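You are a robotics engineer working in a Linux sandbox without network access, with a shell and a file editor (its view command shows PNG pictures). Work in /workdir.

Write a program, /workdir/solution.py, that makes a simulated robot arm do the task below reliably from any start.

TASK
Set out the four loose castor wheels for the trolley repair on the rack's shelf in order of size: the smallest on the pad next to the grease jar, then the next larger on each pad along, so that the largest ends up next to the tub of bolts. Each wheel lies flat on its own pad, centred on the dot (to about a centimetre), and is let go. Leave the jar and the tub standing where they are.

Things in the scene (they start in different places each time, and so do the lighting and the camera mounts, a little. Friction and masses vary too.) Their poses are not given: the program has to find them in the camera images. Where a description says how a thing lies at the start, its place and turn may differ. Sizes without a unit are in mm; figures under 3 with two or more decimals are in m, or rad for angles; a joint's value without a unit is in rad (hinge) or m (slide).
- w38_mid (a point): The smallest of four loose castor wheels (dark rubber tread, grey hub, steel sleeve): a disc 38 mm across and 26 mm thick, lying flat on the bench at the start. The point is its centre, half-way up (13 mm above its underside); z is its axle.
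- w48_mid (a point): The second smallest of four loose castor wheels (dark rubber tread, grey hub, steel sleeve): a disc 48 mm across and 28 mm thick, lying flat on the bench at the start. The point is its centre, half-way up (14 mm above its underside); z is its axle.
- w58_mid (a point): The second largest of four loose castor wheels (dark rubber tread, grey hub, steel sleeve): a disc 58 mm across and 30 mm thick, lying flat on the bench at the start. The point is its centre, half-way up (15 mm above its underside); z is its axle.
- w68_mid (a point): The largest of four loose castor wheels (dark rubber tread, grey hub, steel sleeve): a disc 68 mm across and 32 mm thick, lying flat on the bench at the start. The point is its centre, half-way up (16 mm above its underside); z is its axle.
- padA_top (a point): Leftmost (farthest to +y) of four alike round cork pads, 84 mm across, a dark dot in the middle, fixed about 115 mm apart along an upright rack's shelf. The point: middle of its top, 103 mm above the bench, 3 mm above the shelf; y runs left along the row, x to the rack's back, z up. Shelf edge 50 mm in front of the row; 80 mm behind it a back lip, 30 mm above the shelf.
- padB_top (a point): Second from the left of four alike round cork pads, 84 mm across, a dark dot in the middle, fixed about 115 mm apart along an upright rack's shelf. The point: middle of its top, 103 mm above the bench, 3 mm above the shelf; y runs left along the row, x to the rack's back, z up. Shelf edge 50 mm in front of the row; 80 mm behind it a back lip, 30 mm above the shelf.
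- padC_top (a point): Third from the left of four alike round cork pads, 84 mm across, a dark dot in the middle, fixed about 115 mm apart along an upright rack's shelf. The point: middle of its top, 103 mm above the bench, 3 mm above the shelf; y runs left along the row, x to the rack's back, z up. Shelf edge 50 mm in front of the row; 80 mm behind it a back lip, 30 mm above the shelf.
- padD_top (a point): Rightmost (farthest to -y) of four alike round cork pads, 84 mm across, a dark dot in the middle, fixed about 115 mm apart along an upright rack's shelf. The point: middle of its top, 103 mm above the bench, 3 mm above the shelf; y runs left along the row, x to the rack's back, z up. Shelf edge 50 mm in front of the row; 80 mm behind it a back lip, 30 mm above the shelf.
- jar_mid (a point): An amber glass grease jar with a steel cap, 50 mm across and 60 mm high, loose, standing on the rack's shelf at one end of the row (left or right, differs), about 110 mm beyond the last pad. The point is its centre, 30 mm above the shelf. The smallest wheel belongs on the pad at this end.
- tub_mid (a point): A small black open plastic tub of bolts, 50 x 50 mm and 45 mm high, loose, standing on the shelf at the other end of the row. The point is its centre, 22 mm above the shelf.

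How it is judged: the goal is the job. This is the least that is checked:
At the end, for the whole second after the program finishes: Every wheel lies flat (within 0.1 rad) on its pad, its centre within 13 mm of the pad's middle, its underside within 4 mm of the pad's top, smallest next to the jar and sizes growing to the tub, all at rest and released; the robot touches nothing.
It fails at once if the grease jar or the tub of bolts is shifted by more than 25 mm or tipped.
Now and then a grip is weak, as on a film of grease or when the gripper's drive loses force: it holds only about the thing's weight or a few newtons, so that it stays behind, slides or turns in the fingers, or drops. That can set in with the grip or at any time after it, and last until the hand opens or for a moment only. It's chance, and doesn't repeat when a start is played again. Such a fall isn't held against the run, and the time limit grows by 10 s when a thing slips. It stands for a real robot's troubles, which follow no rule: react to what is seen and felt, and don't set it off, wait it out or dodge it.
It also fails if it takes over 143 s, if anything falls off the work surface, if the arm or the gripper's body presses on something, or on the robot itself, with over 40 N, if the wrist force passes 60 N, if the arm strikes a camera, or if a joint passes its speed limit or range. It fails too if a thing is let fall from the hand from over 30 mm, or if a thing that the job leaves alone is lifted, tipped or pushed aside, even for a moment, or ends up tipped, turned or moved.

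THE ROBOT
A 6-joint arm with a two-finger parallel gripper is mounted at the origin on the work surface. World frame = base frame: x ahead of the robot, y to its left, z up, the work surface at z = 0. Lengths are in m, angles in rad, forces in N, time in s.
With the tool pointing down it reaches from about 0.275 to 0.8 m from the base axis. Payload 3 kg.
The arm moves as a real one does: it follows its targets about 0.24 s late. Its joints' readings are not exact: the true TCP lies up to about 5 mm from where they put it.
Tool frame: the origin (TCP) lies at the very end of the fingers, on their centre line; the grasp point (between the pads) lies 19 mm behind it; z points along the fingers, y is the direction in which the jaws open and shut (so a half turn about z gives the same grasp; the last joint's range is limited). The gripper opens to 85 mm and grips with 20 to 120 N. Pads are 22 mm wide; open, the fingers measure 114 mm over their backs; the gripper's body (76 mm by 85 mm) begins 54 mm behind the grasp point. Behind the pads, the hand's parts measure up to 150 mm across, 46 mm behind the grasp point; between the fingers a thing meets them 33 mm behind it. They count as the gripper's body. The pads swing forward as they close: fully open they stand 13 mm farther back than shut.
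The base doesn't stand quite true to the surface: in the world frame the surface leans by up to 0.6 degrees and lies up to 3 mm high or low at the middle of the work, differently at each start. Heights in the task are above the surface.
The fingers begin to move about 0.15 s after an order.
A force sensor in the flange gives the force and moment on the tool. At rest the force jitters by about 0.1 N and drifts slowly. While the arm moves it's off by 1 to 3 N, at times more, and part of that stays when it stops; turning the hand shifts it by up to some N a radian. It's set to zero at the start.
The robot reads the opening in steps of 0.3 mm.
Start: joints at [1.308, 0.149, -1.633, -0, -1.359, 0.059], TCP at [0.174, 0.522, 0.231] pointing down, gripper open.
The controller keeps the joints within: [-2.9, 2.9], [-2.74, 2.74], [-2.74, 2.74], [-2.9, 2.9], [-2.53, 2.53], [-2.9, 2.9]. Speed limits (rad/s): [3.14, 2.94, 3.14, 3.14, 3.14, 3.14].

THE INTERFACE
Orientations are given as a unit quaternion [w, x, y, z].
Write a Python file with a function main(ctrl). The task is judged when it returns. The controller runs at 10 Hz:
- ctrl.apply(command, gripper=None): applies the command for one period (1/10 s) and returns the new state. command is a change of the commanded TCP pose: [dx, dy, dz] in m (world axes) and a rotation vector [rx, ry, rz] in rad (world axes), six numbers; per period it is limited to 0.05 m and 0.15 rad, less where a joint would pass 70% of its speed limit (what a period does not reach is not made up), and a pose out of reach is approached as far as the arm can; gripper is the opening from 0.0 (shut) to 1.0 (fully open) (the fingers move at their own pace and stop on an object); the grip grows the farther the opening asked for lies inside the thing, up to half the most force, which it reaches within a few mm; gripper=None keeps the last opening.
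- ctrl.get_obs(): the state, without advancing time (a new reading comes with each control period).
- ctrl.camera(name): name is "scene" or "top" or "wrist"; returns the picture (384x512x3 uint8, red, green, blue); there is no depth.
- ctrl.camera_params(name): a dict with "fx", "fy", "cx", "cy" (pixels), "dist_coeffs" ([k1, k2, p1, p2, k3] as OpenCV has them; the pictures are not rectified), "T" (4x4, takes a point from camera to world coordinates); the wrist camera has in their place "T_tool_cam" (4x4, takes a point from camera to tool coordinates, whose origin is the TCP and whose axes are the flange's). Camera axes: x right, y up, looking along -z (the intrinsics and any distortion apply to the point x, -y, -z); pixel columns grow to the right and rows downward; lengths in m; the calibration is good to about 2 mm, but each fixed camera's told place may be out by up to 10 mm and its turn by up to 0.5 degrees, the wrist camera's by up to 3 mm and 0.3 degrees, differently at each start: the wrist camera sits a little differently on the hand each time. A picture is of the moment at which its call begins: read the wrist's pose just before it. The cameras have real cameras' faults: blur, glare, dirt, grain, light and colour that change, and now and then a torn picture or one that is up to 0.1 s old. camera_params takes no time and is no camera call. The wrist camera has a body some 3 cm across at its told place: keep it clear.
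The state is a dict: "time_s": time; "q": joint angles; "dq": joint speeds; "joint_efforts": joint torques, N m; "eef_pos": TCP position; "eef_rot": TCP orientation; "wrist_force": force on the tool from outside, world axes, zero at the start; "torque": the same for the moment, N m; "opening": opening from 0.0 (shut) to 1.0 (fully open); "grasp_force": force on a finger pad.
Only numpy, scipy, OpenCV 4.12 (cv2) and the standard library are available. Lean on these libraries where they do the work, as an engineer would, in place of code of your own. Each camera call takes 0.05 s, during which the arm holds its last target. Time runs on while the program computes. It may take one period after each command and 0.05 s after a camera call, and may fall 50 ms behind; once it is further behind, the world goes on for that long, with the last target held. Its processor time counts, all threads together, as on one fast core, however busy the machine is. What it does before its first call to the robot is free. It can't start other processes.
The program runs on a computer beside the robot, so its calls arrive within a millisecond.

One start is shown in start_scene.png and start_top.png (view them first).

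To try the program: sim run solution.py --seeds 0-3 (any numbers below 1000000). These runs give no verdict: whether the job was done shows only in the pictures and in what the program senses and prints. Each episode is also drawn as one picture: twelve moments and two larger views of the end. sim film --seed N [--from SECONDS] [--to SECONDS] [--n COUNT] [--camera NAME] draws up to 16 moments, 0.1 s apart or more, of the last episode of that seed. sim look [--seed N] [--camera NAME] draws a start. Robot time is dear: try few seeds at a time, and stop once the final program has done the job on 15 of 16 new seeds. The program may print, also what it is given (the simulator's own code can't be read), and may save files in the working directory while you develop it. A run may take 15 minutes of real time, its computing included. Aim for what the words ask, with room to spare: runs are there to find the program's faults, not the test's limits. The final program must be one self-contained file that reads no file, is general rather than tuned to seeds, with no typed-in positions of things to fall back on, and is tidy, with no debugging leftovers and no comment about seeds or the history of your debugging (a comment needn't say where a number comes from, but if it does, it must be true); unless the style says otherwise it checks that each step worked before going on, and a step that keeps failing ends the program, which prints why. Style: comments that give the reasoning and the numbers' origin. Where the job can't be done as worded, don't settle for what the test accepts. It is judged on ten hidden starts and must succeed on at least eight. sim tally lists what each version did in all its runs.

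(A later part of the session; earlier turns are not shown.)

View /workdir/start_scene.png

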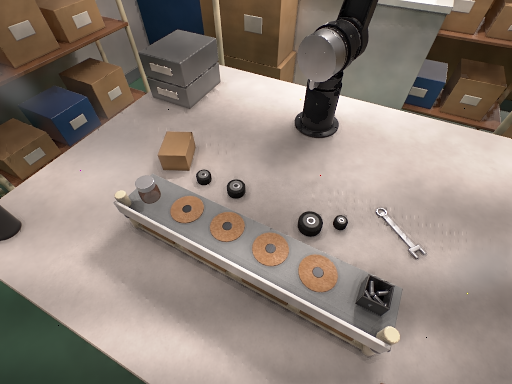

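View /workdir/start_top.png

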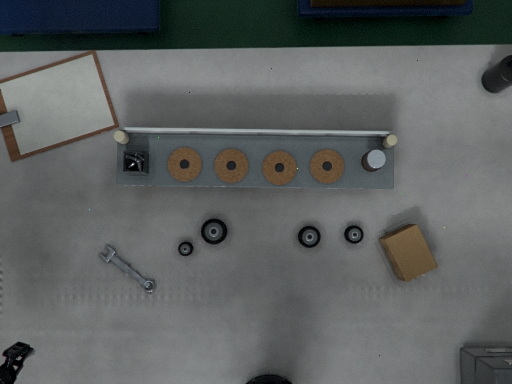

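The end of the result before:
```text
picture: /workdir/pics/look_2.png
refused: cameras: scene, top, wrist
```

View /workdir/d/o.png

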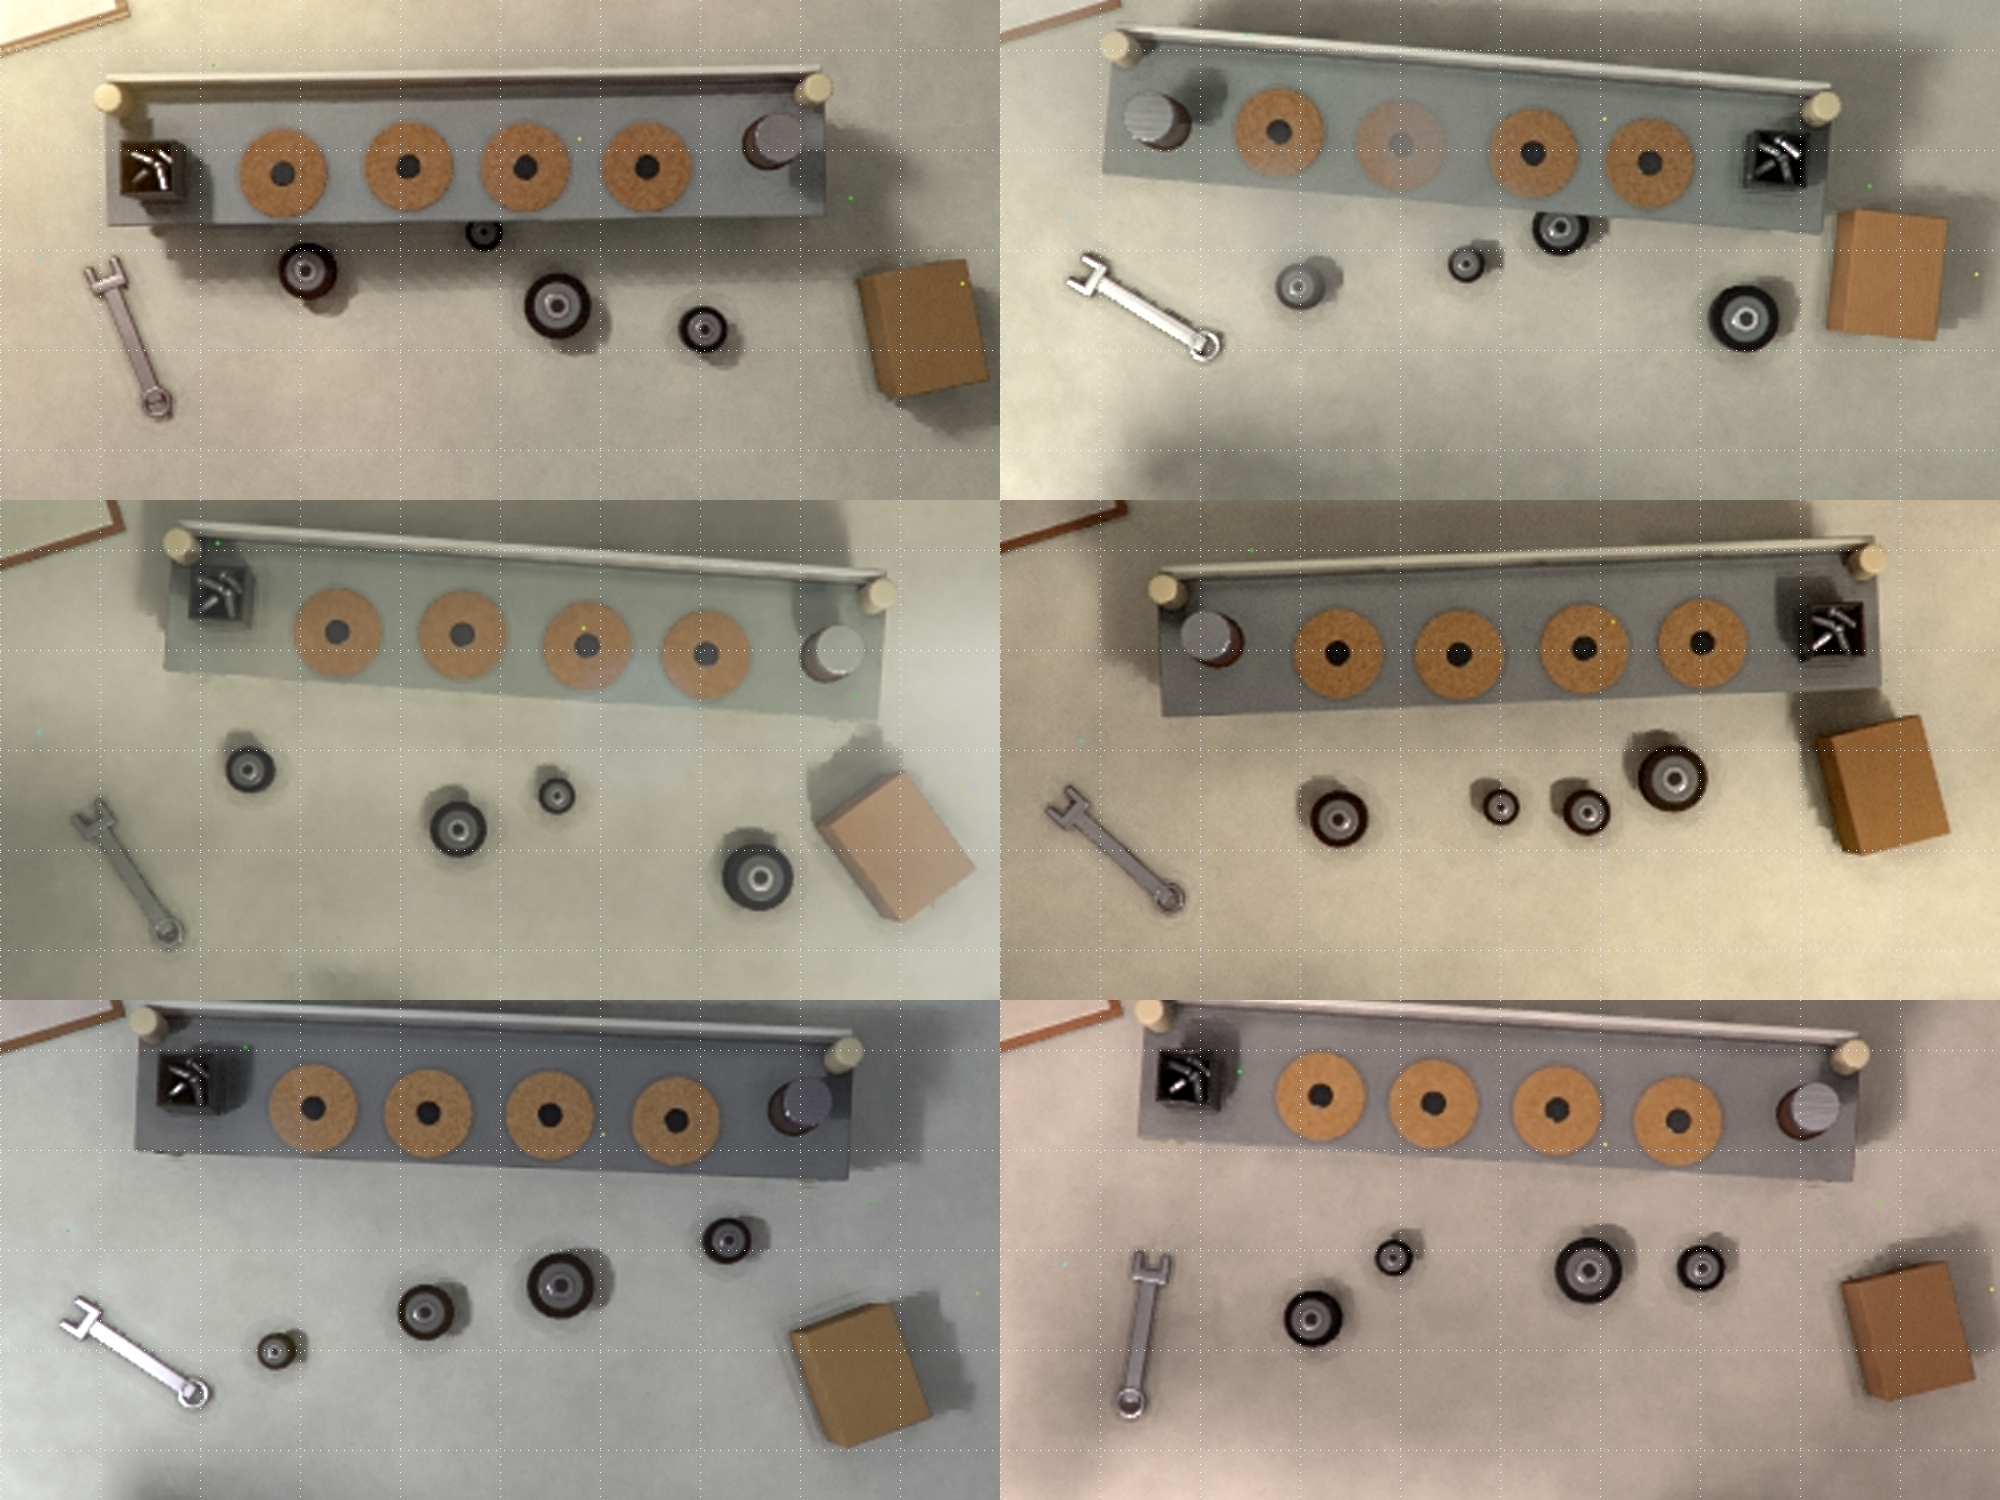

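```bash
cd /workdir; cat > probe2.py <<'E'
import numpy as np, cv2, os, pickle
from scipy.spatial.transform import Rotation as Rot
def hand(yaw,tilt): return Rot.from_euler('z',yaw)*Rot.from_euler('y',-tilt)*Rot.from_euler('x',np.pi)
def main(ctrl):
    o=ctrl.get_obs();L=[];S=[]
    R=lambda o:Rot.from_quat(o['eef_rot'],scalar_first=True)
    st={'p':o['eef_pos'].copy(),'R':R(o)}
    def ap(c,g=None):
        o=ctrl.apply(c,g);o=dict(o);st['p']=st['p']+c[:3];st['R']=Rot.from_rotvec(c[3:])*st['R'];o['cp']=st['p'].copy();L.append(o);return o
    def mv(p,r,g=None,v=.25,w=8):
        dp=np.array(p)-st['p'];dr=(r*st['R'].inv()).as_rotvec()
        n=int(max(np.linalg.norm(dp)/v,np.linalg.norm(dr)/.8)*15)+2
        s=np.diff(.5-.5*np.cos(np.linspace(0,np.pi,n+1)))
        for k in s: ap(np.r_[dp*k,dr*k],g)
        for k in range(w): o=ap(np.zeros(6),g)
        if w: print(round(o['time_s'],1),(o['eef_pos']-p).round(4),o['q'].round(2),o['wrist_force'].round(2))
    def snap():
        o=ctrl.get_obs();S.append((o,ctrl.camera('wrist'),ctrl.camera('scene'),ctrl.camera('top')))
    top=[ctrl.camera('top') for i in range(3)]
    mv([.42,.17,.2],hand(0,0));snap()
    mv([.45,.17,.13],hand(0,0));snap()
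    mv([.55,.17,.2],hand(0,0));snap()
    mv([.56,.0,.17],hand(0,0));snap()
    mv([.56,-.16,.2],hand(0,0.6));snap()
    mv([.42,-.06,.15],hand(0,0.6));snap()
    mv([.45,.016,.08],hand(0,0.75));snap()
    mv([.40,-.2,.10],hand(0,0));snap()
    mv([.42,-.06,.09],hand(1.2,0));snap()
    for g in (.6,.3,0):
        for k in range(10): o=ap(np.zeros(6),g);print(g,round(o['opening'],3),round(o['grasp_force'],1),end='|')
        print();snap()
    mv([.36,.1,.09],hand(0,0))
    mv([.36,.1,.015],hand(0,0))
    f0=L[-1]['wrist_force']
    for k in range(30):
        o=ap(np.array([0,0,-.001,0,0,0]));f=o['wrist_force']-f0;print(o['cp'][2].round(4),o['eef_pos'][2].round(4),f.round(1))
        if f[2]>4:break
    for k in range(5):
        o=ap(np.zeros(6));f=o['wrist_force']-f0;print(o['cp'][2].round(4),o['eef_pos'][2].round(4),f.round(1))
    mv([.36,.1,.1],hand(0,0))
    pickle.dump(dict(L=L,S=S,top=top,P={c:ctrl.camera_params(c) for c in('top','scene','wrist')}),open('d/p2.pkl','wb'))
E
sim run probe2.py --seeds 3; python3 -c "
import pickle,cv2,numpy as np
D=pickle.load(open('d/p2.pkl','rb'))
for k,n in((1,'w'),(2,'s')):
  ims=[s[k] for s in D['S']]
  cv2.imwrite('d/%s.png'%n,np.vstack([np.hstack(ims[i:i+3]) for i in (0,3,6,9)])[:,:,::-1])"
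```

View /workdir/d/w.png

View /workdir/d/s.png

```text
seed 3: stopped at 31.90 s: the force at the wrist passed 60 N (31.9 s)
  peaks (forces smoothed over 0.04 s; joint_speed as a share of its limit): {'wrist_N': 60.49, 'joint_speed': 0.6}
  printed:
    3.6 [-0.0001  0.0004  0.0005] [ 0.46 -0.09 -1.94  0.   -1.29  0.46] [-0.2  -1.96 -0.72]
    5.2 [0.0003 0.0001 0.0008] [ 0.43  0.06 -1.94 -0.   -1.14  0.43] [ 0.09 -1.39 -0.79]
    7.0 [ 0.0001 -0.      0.0005] [ 0.36  0.23 -1.6  -0.   -1.31  0.36] [-0.39 -1.41 -0.4 ]
    9.2 [0.0001 0.0005 0.0006] [ 0.06  0.22 -1.68  0.   -1.24  0.06] [ 0.07 -1.19 -0.84]
    11.4 [0.0001 0.0003 0.0005] [-0.32 -0.15 -2.08  0.3  -0.66 -0.51] [-0.21 -1.1  -0.63]
    13.6 [0.0002 0.0002 0.0006] [-0.11 -0.66 -2.56  0.11 -0.65 -0.18] [ 0.26 -1.57 -0.51]
    15.3 [ 0.0041 -0.0017  0.0051] [ 0.15 -0.46 -2.74 -0.69 -0.16  0.79] [-0.24 -1.94  0.31]
    17.9 [ 0.0023 -0.0017  0.0027] [-0.39  0.01 -2.05 -0.   -1.08 -0.39] [ 0.34 -1.27 -0.81]
    21.2 [ 0.0024 -0.002   0.0029] [-0.07 -0.03 -2.12 -0.   -1.06 -1.26] [-0.11 -0.94 -0.64]
    0.6 1.0 0.0|0.6 0.935 0.0|0.6 0.776 0.0|0.6 0.612 0.0|0.6 0.6 0.0|0.6 0.6 0.0|0.6 0.6 0.0|0.6 0.6 0.0|0.6 0.6 0.0|0.6 0.6 0.0|
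    0.3 0.6 0.0|0.3 0.531 0.0|0.3 0.358 0.0|0.3 0.299 0.0|0.3 0.299 0.0|0.3 0.299 0.0|0.3 0.299 0.0|0.3 0.299 0.0|0.3 0.299 0.0|0.3 0.299 0.0|
    0 0.299 0.0|0 0.23 0.0|0 0.057 0.0|0 0.0 0.0|0 0.0 0.0|0 0.0 0.0|0 0.0 0.0|0 0.0 0.0|0 0.0 0.0|0 0.0 0.0|
    28.1 [ 0.0025 -0.0019  0.0029] [ 0.35 -0.18 -2.25  0.   -1.07  0.35] [ 0.11 -2.45 -1.07]
    29.4 [ 0.0025 -0.0018  0.0031] [ 0.35 -0.03 -2.3   0.   -0.88  0.35] [ 0.19 -1.29 -0.12]
    0.014 0.0179 [ 0.1 -0.4 -0.1]
    0.013 0.0176 [ 0.3 -0.2 -0.2]
    0.012 0.0169 [ 0.7 -0.   0.1]
    0.011 0.016 [0.2 0.1 0.1]
    0.01 0.015 [ 0.4 -0.2  0.3]
    0.009 0.014 [ 0.5 -0.2  0.4]
    0.008 0.0131 [-0.2 -0.5  0.2]
    0.007 0.0121 [-0.1 -0.4  0. ]
    0.006 0.0111 [ 0.2 -0.7 -0.2]
    0.005 0.0101 [ 0.5 -0.8 -0.4]
    0.004 0.0091 [ 0.1 -1.  -0.8]
    0.003 0.0081 [-0.1 -0.3 -0.2]
    0.002 0.0071 [ 0.1 -0.2  0. ]
    0.001 0.0061 [-0.2 -0.3  0.2]
    -0.0 0.0051 [0.  0.  0.4]
    -0.001 0.0041 [ 0.3 -0.3  0.1]
    -0.002 0.0031 [ 0.5 -0.4 -0.1]
    -0.003 0.0021 [-0.1 -0.2 -0.1]
    -0.004 0.0011 [-0.2 -0.5 -0.5]
    -0.005 0.0001 [ 0.4 -0.4 -0.1]
    -0.006 -0.0009 [ 0.2  0.2 -0.4]
    -0.007 -0.0019 [-0.3 -0.4  0. ]
    -0.008 -0.0024 [-5.  -0.  38.3]
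    -0.008 -0.0024 [-9.1 -0.2 58. ]
seed 3 drawn, picture: /workdir/pics/film_21_3.png
1 run
Traceback (most recent call last):
  File "<string>", line 3, in <module>
    D=pickle.load(open('d/p2.pkl','rb'))
                  ~~~~^^^^^^^^^^^^^^^^^
FileNotFoundError: [Errno 2] No such file or directory: 'd/p2.pkl'
```

```text
The path /workdir/d/w.png does not exist. Please provide a valid path.
```

```text
The path /workdir/d/s.png does not exist. Please provide a valid path.
```

```bash
cd /workdir; python3 - <<'E'
s=open('probe2.py').read()
a=s.index("    mv([.36,.1,.09]");b=s.index("    pickle.dump")
s=s[:a]+s[b:]
s=s.replace("mv([.45,.016,.08],hand(0,0.75))","mv([.48,.016,.07],hand(0,0.6))")
open('probe2.py','w').write(s)
E
sim run probe2.py --seeds 3; python3 -c "
import pickle,cv2,numpy as np
D=pickle.load(open('d/p2.pkl','rb'))
for k,n in((1,'w'),(2,'s')):
  ims=[s[k] for s in D['S']]
  cv2.imwrite('d/%s.png'%n,np.vstack([np.hstack(ims[i:i+3]) for i in (0,3,6,9)])[:,:,::-1])"
```

View /workdir/d/w.png

View /workdir/d/s.png

```text
seed 3: ran (26.15 s)
  peaks (forces smoothed over 0.04 s; joint_speed as a share of its limit): {'wrist_N': 0.86, 'joint_speed': 0.32}
  printed:
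    3.6 [-0.0001  0.0004  0.0005] [ 0.46 -0.09 -1.94  0.   -1.29  0.46] [-0.2  -1.96 -0.72]
    5.2 [0.0003 0.0001 0.0008] [ 0.43  0.06 -1.94 -0.   -1.14  0.43] [ 0.09 -1.39 -0.79]
    7.0 [ 0.0001 -0.      0.0005] [ 0.36  0.23 -1.6  -0.   -1.31  0.36] [-0.39 -1.41 -0.4 ]
    9.2 [0.0001 0.0005 0.0006] [ 0.06  0.22 -1.68  0.   -1.24  0.06] [ 0.07 -1.19 -0.84]
    11.4 [0.0001 0.0003 0.0005] [-0.32 -0.15 -2.08  0.3  -0.66 -0.51] [-0.21 -1.1  -0.63]
    13.6 [0.0002 0.0002 0.0006] [-0.11 -0.66 -2.56  0.11 -0.65 -0.18] [ 0.26 -1.57 -0.51]
    15.4 [-0.0002  0.0001  0.0005] [ 0.15 -0.26 -2.53 -0.31 -0.29  0.43] [-0.32 -2.08  0.05]
    17.9 [0.0001 0.0003 0.0006] [-0.39  0.01 -2.06  0.   -1.07 -0.39] [ 0.57 -1.26 -0.69]
    21.2 [0.0001 0.     0.0006] [-0.07 -0.04 -2.13  0.   -1.05 -1.27] [-0.11 -0.94 -0.6 ]
    0.6 1.0 0.0|0.6 0.935 0.0|0.6 0.776 0.0|0.6 0.612 0.0|0.6 0.6 0.0|0.6 0.6 0.0|0.6 0.6 0.0|0.6 0.6 0.0|0.6 0.6 0.0|0.6 0.6 0.0|
    0.3 0.6 0.0|0.3 0.531 0.0|0.3 0.358 0.0|0.3 0.299 0.0|0.3 0.299 0.0|0.3 0.299 0.0|0.3 0.299 0.0|0.3 0.299 0.0|0.3 0.299 0.0|0.3 0.299 0.0|
    0 0.299 0.0|0 0.23 0.0|0 0.057 0.0|0 0.0 0.0|0 0.0 0.0|0 0.0 0.0|0 0.0 0.0|0 0.0 0.0|0 0.0 0.0|0 0.0 0.0|
seed 3 drawn, picture: /workdir/pics/film_22_3.png
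1 run
```

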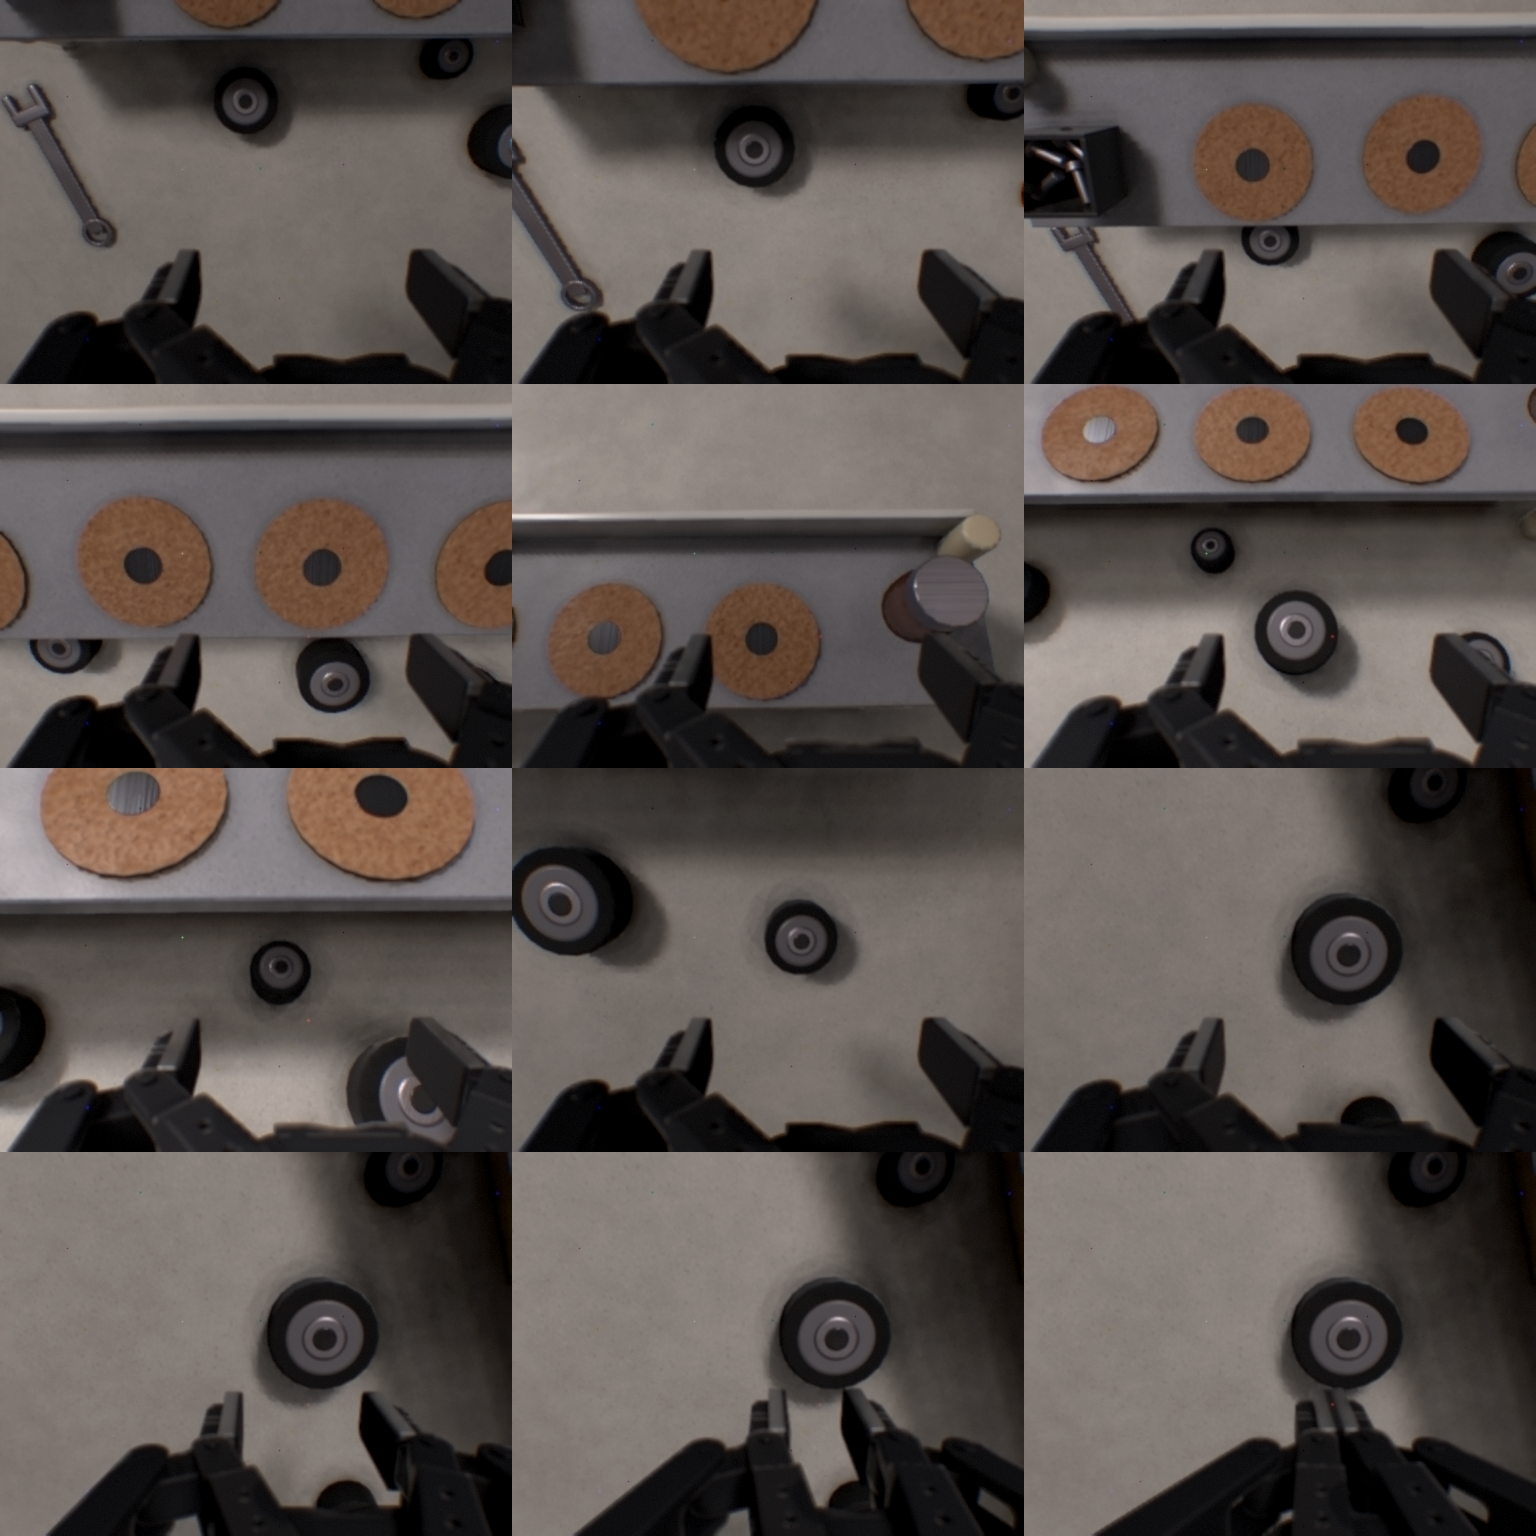

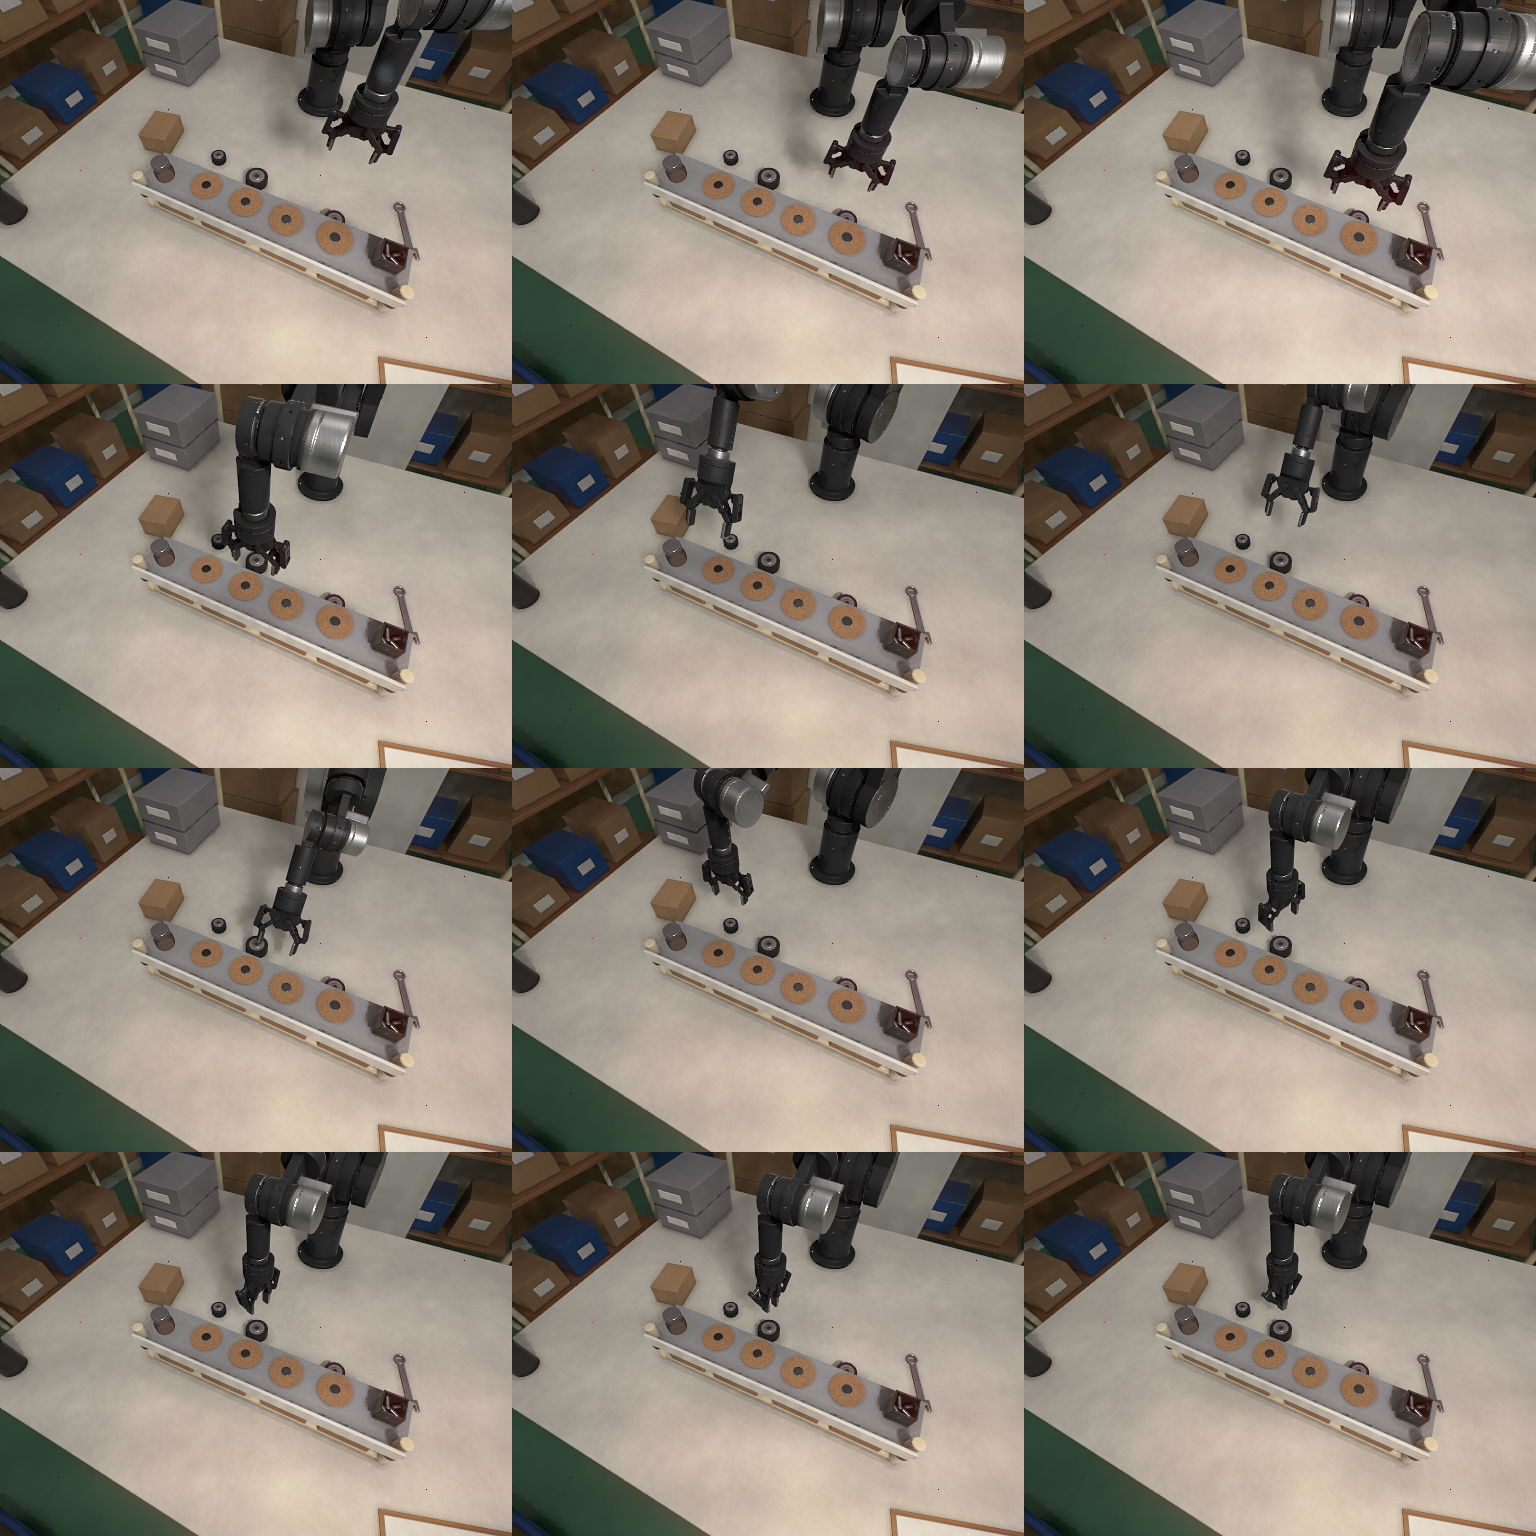

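```bash
cd /workdir; cat > kin.py <<'E'
import pickle,numpy as np
from scipy.spatial.transform import Rotation as Rot
from scipy.optimize import least_squares
D=pickle.load(open('d/p2.pkl','rb'));L=D['L']
q=np.array([o['q'] for o in L]);p=np.array([o['eef_pos'] for o in L]);R=Rot.from_quat([o['eef_rot'] for o in L],scalar_first=True)
import itertools
for s in itertools.product((1,-1),repeat=5):
    Rs=[Rot.from_euler('z',q[:,0])]
    for a,k,sg in zip('yyzyz',range(1,6),s): Rs.append(Rs[-1]*Rot.from_euler(a,sg*q[:,k]))
    E=Rs[-1].inv()*R;m=E.mean();e=(E*m.inv()).magnitude().max()
    if e<.02:
        print(s,e,m.as_rotvec())
        A=np.concatenate([r.as_matrix() for r in Rs],2)
        names=[f'{i+1}{c}' for i in range(6) for c in 'xyz']
        for keep in (['1x','1y','1z','2x','2z','3x','3z','4x','4y','5x','5y','5z','6x','6y'],['1y','1z','2z','3z','5z'],['1y','1z','2z','3z','4y','5z'],['1y','1z','2z','3x','3z','4y','5z']):
            B=A[:,:,[names.index(k) for k in keep]].reshape(-1,len(keep));x=np.linalg.lstsq(B,p.ravel(),rcond=None)[0]
            print(dict(zip(keep,x.round(4).tolist())),np.abs(B@x-p.ravel()).max())
E
python3 kin.py; python3 -c "
import pickle,cv2,numpy as np
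D=pickle.load(open('d/p2.pkl','rb'));S=D['S']
c=lambda i,x,y:cv2.resize(S[i][1][y-80:y+80,x-80:x+80],None,fx=4,fy=4,interpolation=cv2.INTER_CUBIC)
im=np.vstack([np.hstack([c(8,322,182),c(7,290,170),c(7,80,135)]),np.hstack([c(6,280,205),c(1,243,147),c(5,272,248)])])
cv2.imwrite('d/o.png',(255*(im/200.).clip(0,1)**.6).astype('u1')[:,:,::-1])"
```

View /workdir/d/o.png

```text
(1, -1, 1, -1, 1) 5.939330985485299e-16 [1.48914631e-17 0.00000000e+00 3.14159265e+00]
{'1x': -0.0, '1y': 0.0181, '1z': 0.283, '2x': 0.0, '2z': 0.3768, '3x': -0.0, '3z': 0.5043, '4x': 0.0, '4y': -0.0252, '5x': -0.0, '5y': -0.0252, '5z': 0.3186, '6x': 0.0, '6y': -0.0} 8.604228440844963e-16
{'1y': -0.032, '1z': 0.2815, '2z': 0.3774, '3z': 0.5039, '5z': 0.3186} 0.01310635733326379
{'1y': 0.0181, '1z': 0.283, '2z': 0.3768, '3z': 0.5043, '4y': -0.0504, '5z': 0.3186} 7.216449660063518e-16
{'1y': 0.0181, '1z': 0.283, '2z': 0.3768, '3x': 0.0, '3z': 0.5043, '4y': -0.0504, '5z': 0.3186} 5.273559366969494e-16
```

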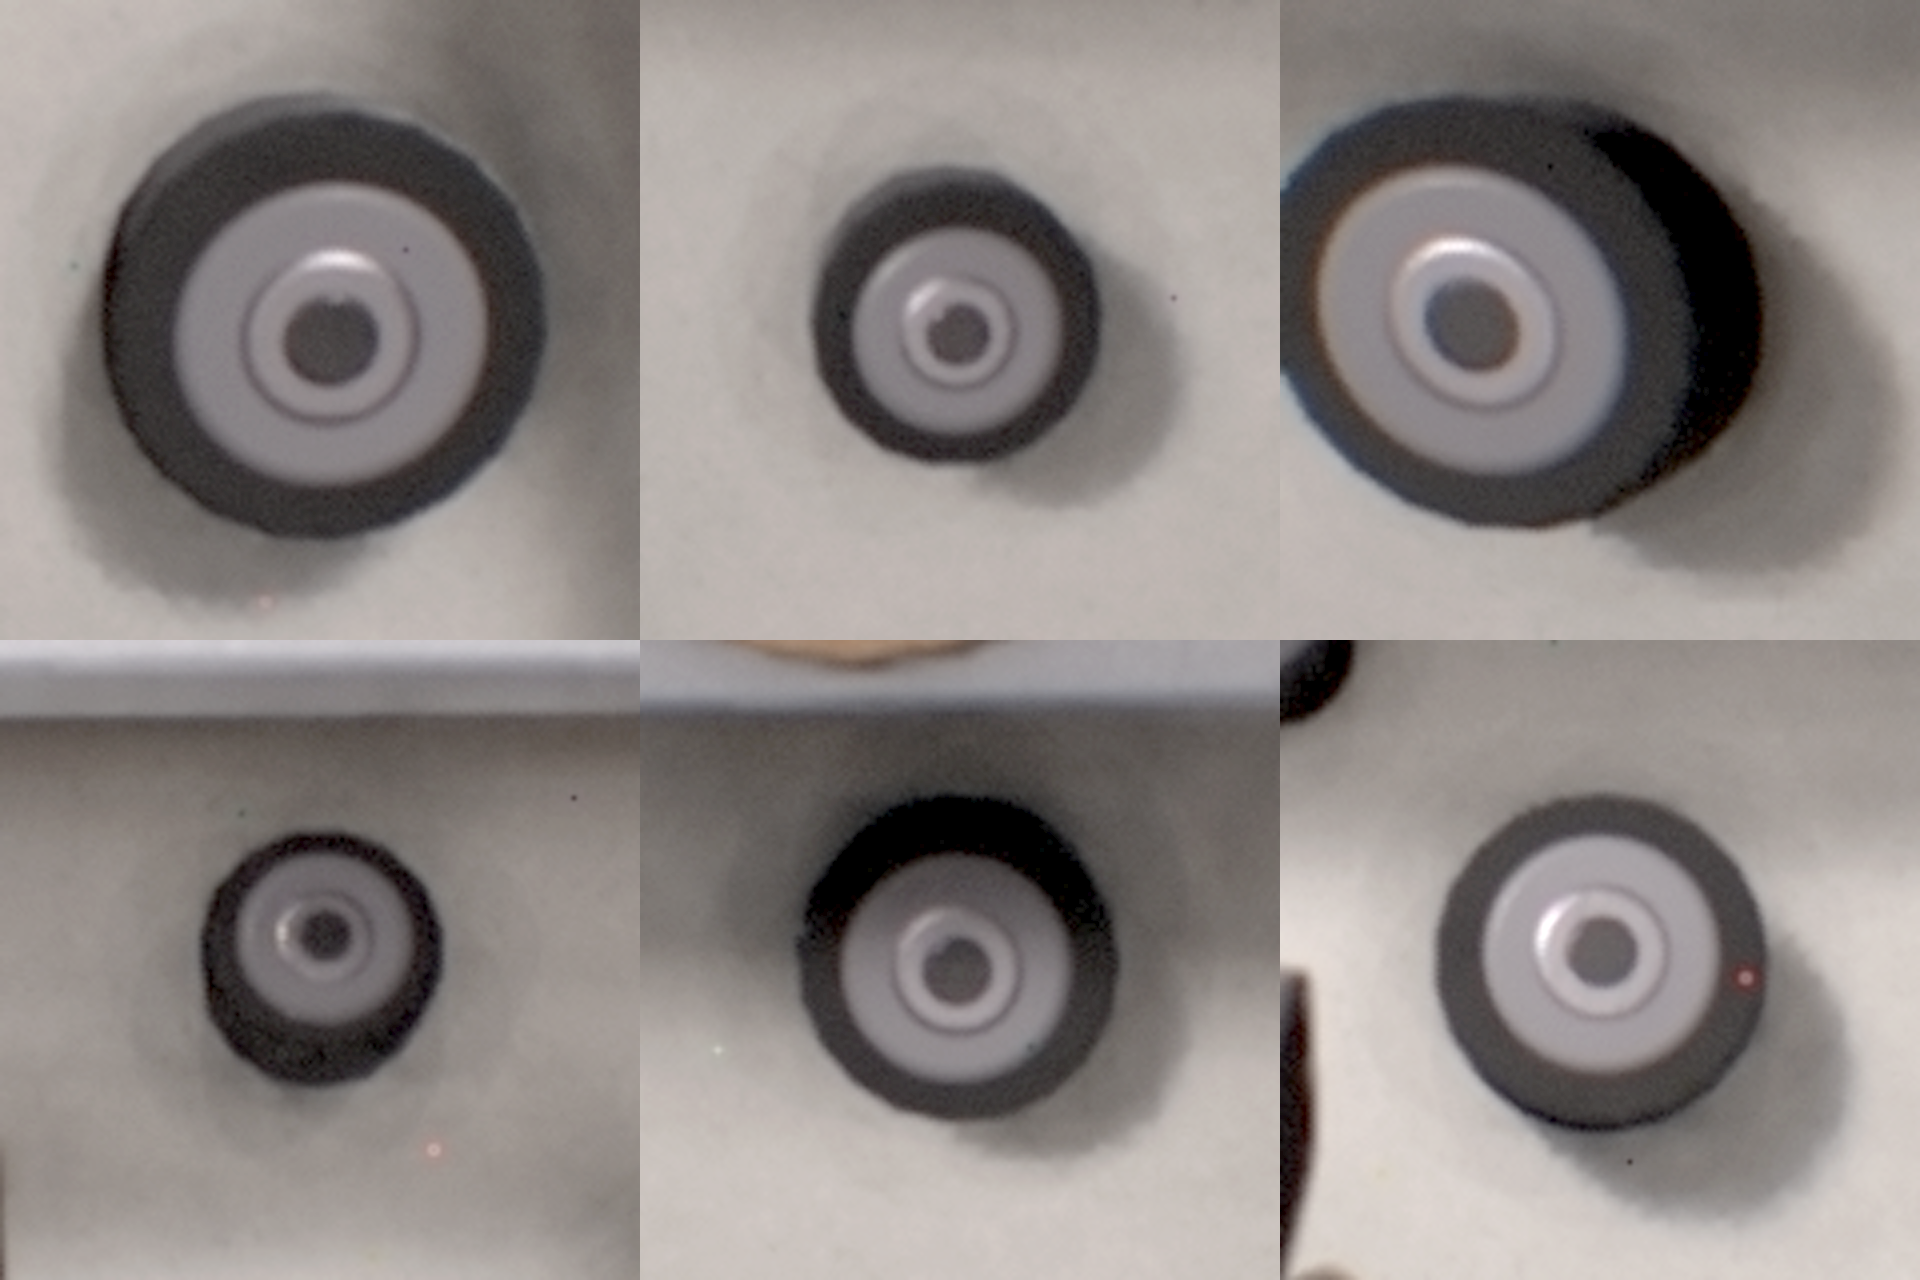

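```bash
cd /workdir; cat > vis.py <<'E'
import numpy as np, cv2
from scipy.spatial.transform import Rotation as Rot
class View:
    def __init__(s,image,p,T):
        s.rgb=image.astype(np.float32);s.p=p;s.R=T[:3,:3];s.eye=T[:3,3]
        s.grey=np.log(s.rgb[...,1]+8)
        s.warm=(s.rgb[...,0]-s.rgb[...,2])/(s.rgb.sum(2)+24)
    def sample(s,ch,P):
        c=(P-s.eye)@s.R;d=np.maximum(-c[...,2],1e-3);x=c[...,0]/d;y=-c[...,1]/d;r=np.minimum(x*x+y*y,2);k=s.p['dist_coeffs'];f=1+k[0]*r+k[1]*r*r
        u=(s.p['fx']*x*f+s.p['cx']).astype('f4');v=(s.p['fy']*y*f+s.p['cy']).astype('f4')
        return cv2.remap(ch,u,v,cv2.INTER_LINEAR,borderMode=cv2.BORDER_REPLICATE)
def wview(o,im,p):
    T=np.eye(4);T[:3,:3]=Rot.from_quat(o['eef_rot'],scalar_first=True).as_matrix();T[:3,3]=o['eef_pos']
    return View(im,p,T@p['T_tool_cam'])
def fit(v,ch,c,R,sign,span=.004):
    c=np.array(c,float)
    a=np.linspace(0,2*np.pi,72,endpoint=False);U=np.c_[np.cos(a),np.sin(a),0*a];r0=R
    for sp in (span,.002,.002):
        rr=r0+np.arange(-sp,sp,.0001)
        pr=v.sample(ch,c+U[:,None]*rr[None,:,None])
        from scipy.ndimage import gaussian_filter1d as g
        d=g(pr,5,axis=1,order=1,mode='nearest')*sign;e=rr[d.argmax(1)];A=np.c_[U[:,:2],np.ones(72)];w=np.ones(72)
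        for i in range(8):
            x=np.linalg.lstsq(A*w[:,None],e*w,rcond=None)[0];res=A@x-e;w=1/(1+(res/.0006)**2)
        c[:2]+=x[:2];r0=x[2]
    return c,r0,(abs(res)<.0006).mean()
if __name__=='__main__':
    import pickle
    D=pickle.load(open('d/p2.pkl','rb'));V=[wview(s[0],s[1],D['P']['wrist']) for s in D['S']]
    def tri(obs):
        A=np.zeros((3,3));b=np.zeros(3)
        for e,c in obs:
            d=(c-e)/np.linalg.norm(c-e);M=np.eye(3)-np.outer(d,d);A+=M;b+=M@e
        return np.linalg.solve(A,b)
    def px(v,u,w,z):
        d=v.R@np.array([(u-255.5)/351,-(w-191.5)/351,-1]);return v.eye+d*(z-v.eye[2])/d[2]
    for name,R,z,sg,chn,ob in [('68',.0245,.031,-1,'g',[(8,325,187),(7,47,134),(5,272,246),(3,334,298)]),('58',.0209,.029,-1,'g',[(0,245,101),(1,242,149),(2,246,240)]),('38',.0137,.025,-1,'g',[(5,186,161),(6,280,198),(0,452,55)]),('48',.0173,.027,-1,'g',[(7,290,173)]),
       ('B',.042,.102,-1,'w',[(2,399,157),(3,143,181),(5,74,46)]),('C',.042,.102,-1,'w',[(3,321,183),(4,92,253),(5,228,46)]),('D',.042,.102,-1,'w',[(4,249,254),(5,387,46)]),('dotC',.012,.102,1,'w',[(3,321,183),(4,92,253),(5,228,46)])]:
        O=[]
        for i,u,w in ob:
            v=V[i];c,r,q=fit(v,v.rgb[...,1].copy() if chn=='g' else v.warm,px(v,u,w,z),R,sg);O.append((v.eye,c));print(name,i,(c*1e3).round(1),round(r*1e3,2),round(q,2),((v.eye+(c-v.eye)*R/r)*1e3).round(1))
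        if len(O)>1:print('  tri',(tri(O)*1e3).round(1))
E
python3 vis.py; cat > ik.py <<'E'
import numpy as np
from scipy.spatial.transform import Rotation as Rot
AX=np.array([[0,0,1],[0,1,0],[0,-1,0],[0,0,1],[0,-1,0],[0,0,1.]]);LK=np.array([[0,.0181,.283],[0,0,.3768],[0,0,.5043],[0,-.0504,0],[0,0,.3186],[0,0,0]])
def fk(q):
    R=np.eye(3);p=np.zeros(3);o=[];a=[]
    for k,r in enumerate(Rot.from_rotvec(AX*q[:,None]).as_matrix()):
        o.append(p);a.append(R@AX[k]);R=R@r;p=p+R@LK[k]
    a=np.array(a);return p,R*[-1,-1,1],np.vstack([np.cross(a,p-np.array(o)).T,a.T])
def ik(q,p,R):
    for i in range(20):
        P,Q,J=fk(q);e=np.r_[p-P,Rot.from_matrix(R@Q.T).as_rotvec()]
        if abs(e).max()<1e-5:break
        q=q+J.T@np.linalg.solve(J@J.T+1e-5*np.eye(6),e)
    return q,np.linalg.svd(J)[1][-1]
def hand(yaw,tilt): return (Rot.from_euler('z',yaw)*Rot.from_euler('y',-tilt)*Rot.from_euler('x',np.pi)).as_matrix()
for x,y in((.47,0),(.52,0),(.52,.1),(.52,-.1),(.5,.2),(.5,-.2)):
  for yaw in (-.25,0,.25):
    q=np.array([0,0,-2,0,-1,0.]);s=''
    for t in np.arange(0,.91,.05):
        q,sv=ik(q,np.array([x,y,.01]),hand(yaw,t))
        if round(t,2) in(.5,.6,.7,.8):s+=f' | {t:.1f} {q[2:5].round(2)} {sv:.3f}'
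    print(x,y,yaw,s)
E
python3 ik.py
```

```text
68 8 [445.9 -52.9  31. ] 23.11 1.0 [447.  -56.9  18.9]
68 7 [445.5 -54.   31. ] 23.03 1.0 [443.9 -46.   17.6]
68 5 [445.3 -53.2  31. ] 23.17 1.0 [448.  -53.9  15.1]
68 3 [445.5 -53.   31. ] 23.16 1.0 [434.8 -57.2  14.7]
  tri [445.5 -53.2  30.4]
58 0 [481.5 199.1  29. ] 19.64 0.99 [480.9 199.7   8.9]
58 1 [481.7 199.2  29. ] 19.72 0.99 [479.3 199.8  14.5]
58 2 [481.3 199.1  29. ] 19.79 0.74 [473.5 199.7  11.5]
  tri [481.6 199.1  29.7]
38 5 [520.3  20.3  25. ] 13.15 1.0 [525.4  22.9  13.1]
38 6 [520.6  20.4  25. ] 13.17 1.0 [523.1  19.8  16.8]
38 0 [519.6  20.1  25. ] 12.9 0.97 [521.4   9.6   5.3]
  tri [520.   20.4  25.7]
48 7 [ 421.1 -201.2   27. ] 16.29 1.0 [ 418.  -202.5   13.7]
B 2 [577.1  90.5 102. ] 41.51 0.88 [576.5  89.3  99.2]
B 3 [576.9  89.  102. ] 41.9 0.96 [576.8  89.2 101.5]
B 5 [577.1  89.5 102. ] 42.12 0.82 [576.6  89.1 102.6]
  tri [577.   89.7 101.4]
C 3 [575.8 -20.7 102. ] 41.43 0.86 [575.1 -21.3  99.1]
C 4 [574.7 -21.6 102. ] 42.08 0.81 [574.6 -21.8 102.5]
C 5 [575.4 -21.  102. ] 42.26 0.88 [574.4 -21.1 103.3]
  tri [575.4 -21.  101.4]
D 4 [ 574.6 -136.2  102. ] 41.93 0.86 [ 574.7 -136.2  101.6]
D 5 [ 574.8 -135.3  102. ] 42.27 0.88 [ 573.6 -134.7  103.3]
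  tri [ 574.9 -135.9  101.5]
dotC 3 [575.3 -21.1 102. ] 10.45 1.0 [567.1 -27.2  70.9]
dotC 4 [575.8 -20.2 102. ] 11.1 0.96 [578.8 -10.5  81.2]
dotC 5 [577.6 -20.4 102. ] 9.97 0.99 [613.8 -16.4  60.2]
  tri [575.8 -20.8 103.8]
0.47 0 -0.25  | 0.5 [-2.51 -0.74 -0.3 ] 0.071 | 0.6 [-2.61 -1.38 -0.21] 0.038 | 0.7 [-2.66 -2.19 -0.21] 0.035 | 0.8 [-2.69 -2.59 -0.32] 0.057
0.47 0 0  | 0.5 [-2.49 -0.2  -0.24] 0.066 | 0.6 [-2.61 -0.76 -0.05] 0.012 | 0.7 [-2.8  -1.99  0.28] 0.005 | 0.8 [-18.38  54.02 -23.96] 0.001
0.47 0 0.25  | 0.5 [-2.41  0.42 -0.33] 0.086 | 0.6 [-2.44  0.77 -0.27] 0.060 | 0.7 [-2.48  1.27 -0.3 ] 0.055 | 0.8 [-2.52  1.69 -0.4 ] 0.066
0.52 0 -0.25  | 0.5 [-2.38 -0.72 -0.29] 0.076 | 0.6 [-2.48 -1.4  -0.2 ] 0.040 | 0.7 [-2.53 -2.2  -0.21] 0.042 | 0.8 [-2.56 -2.58 -0.32] 0.068
0.52 0 0  | 0.5 [-2.35 -0.18 -0.24] 0.073 | 0.6 [-2.47 -0.76 -0.04] 0.010 | 0.7 [-2.59  5.37 -0.01] 0.037 | 0.8 [ 14.17 -63.82  -1.3 ] 0.127
0.52 0 0.25  | 0.5 [-2.28  0.41 -0.33] 0.098 | 0.6 [-2.31  0.76 -0.27] 0.068 | 0.7 [-2.35  1.28 -0.28] 0.060 | 0.8 [-2.4   1.73 -0.37] 0.072
0.52 0.1 -0.25  | 0.5 [-2.33 -0.84 -0.4 ] 0.104 | 0.6 [-2.41 -1.27 -0.36] 0.079 | 0.7 [-2.46 -1.69 -0.39] 0.076 | 0.8 [-2.5  -2.   -0.47] 0.090
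0.52 0.1 0  | 0.5 [-2.36 -0.62 -0.27] 0.073 | 0.6 [-2.47 -1.42 -0.15] 0.030 | 0.7 [-2.5  -2.52 -0.14] 0.034 | 0.8 [-2.52 -2.84 -0.28] 0.066
0.52 0.1 0.25  | 0.5 [-2.31 -0.   -0.25] 0.079 | 0.6 [-2.38 -0.01 -0.1 ] 0.029 | 0.7 [-2.44  0.02  0.06] 0.017 | 0.8 [-2.5   0.01  0.24] 0.060
0.52 -0.1 -0.25  | 0.5 [-2.34 -0.34 -0.24] 0.071 | 0.6 [-2.48 -1.38 -0.04] 0.008 | 0.7 [-2.39 -3.82 -0.04] 0.000 | 0.8 [-2.47 -3.53 -0.21] 0.051
0.52 -0.1 0  | 0.5 [-2.27  0.3  -0.3 ] 0.093 | 0.6 [-2.31  0.63 -0.21] 0.058 | 0.7 [-2.33  1.27 -0.21] 0.047 | 0.8 [-2.39  1.83 -0.32] 0.063
0.52 -0.1 0.25  | 0.5 [-2.2   0.61 -0.45] 0.131 | 0.6 [-2.23  0.9  -0.43] 0.111 | 0.7 [-2.27  1.21 -0.45] 0.105 | 0.8 [-2.31  1.49 -0.53] 0.111
0.5 0.2 -0.25  | 0.5 [-2.25 -0.85 -0.52] 0.141 | 0.6 [-2.32 -1.14 -0.51] 0.122 | 0.7 [-2.36 -1.41 -0.55] 0.118 | 0.8 [-2.4  -1.63 -0.62] 0.125
0.5 0.2 0  | 0.5 [-2.32 -0.81 -0.36] 0.096 | 0.6 [-2.4  -1.3  -0.31] 0.068 | 0.7 [-2.46 -1.8  -0.33] 0.066 | 0.8 [-2.49 -2.15 -0.42] 0.083
0.5 0.2 0.25  | 0.5 [-2.33 -0.5  -0.25] 0.072 | 0.6 [-2.45 -1.42 -0.09] 0.019 | 0.7 [-2.33 -4.17  0.06] 0.015 | 0.8 [-2.38 -5.32  0.23] 0.047
0.5 -0.2 -0.25  | 0.5 [-2.26  0.18 -0.28] 0.088 | 0.6 [-2.31  0.43 -0.16] 0.047 | 0.7 [-2.32  1.22 -0.15] 0.033 | 0.8 [-2.38  1.97 -0.27] 0.054
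0.5 -0.2 0  | 0.5 [-2.19  0.56 -0.41] 0.123 | 0.6 [-2.23  0.87 -0.38] 0.100 | 0.7 [-2.27  1.23 -0.4 ] 0.092 | 0.8 [-2.31  1.55 -0.47] 0.100
0.5 -0.2 0.25  | 0.5 [-2.12  0.68 -0.57] 0.170 | 0.6 [-2.15  0.91 -0.58] 0.157 | 0.7 [-2.17  1.13 -0.61] 0.153 | 0.8 [-2.2   1.32 -0.68] 0.157
```

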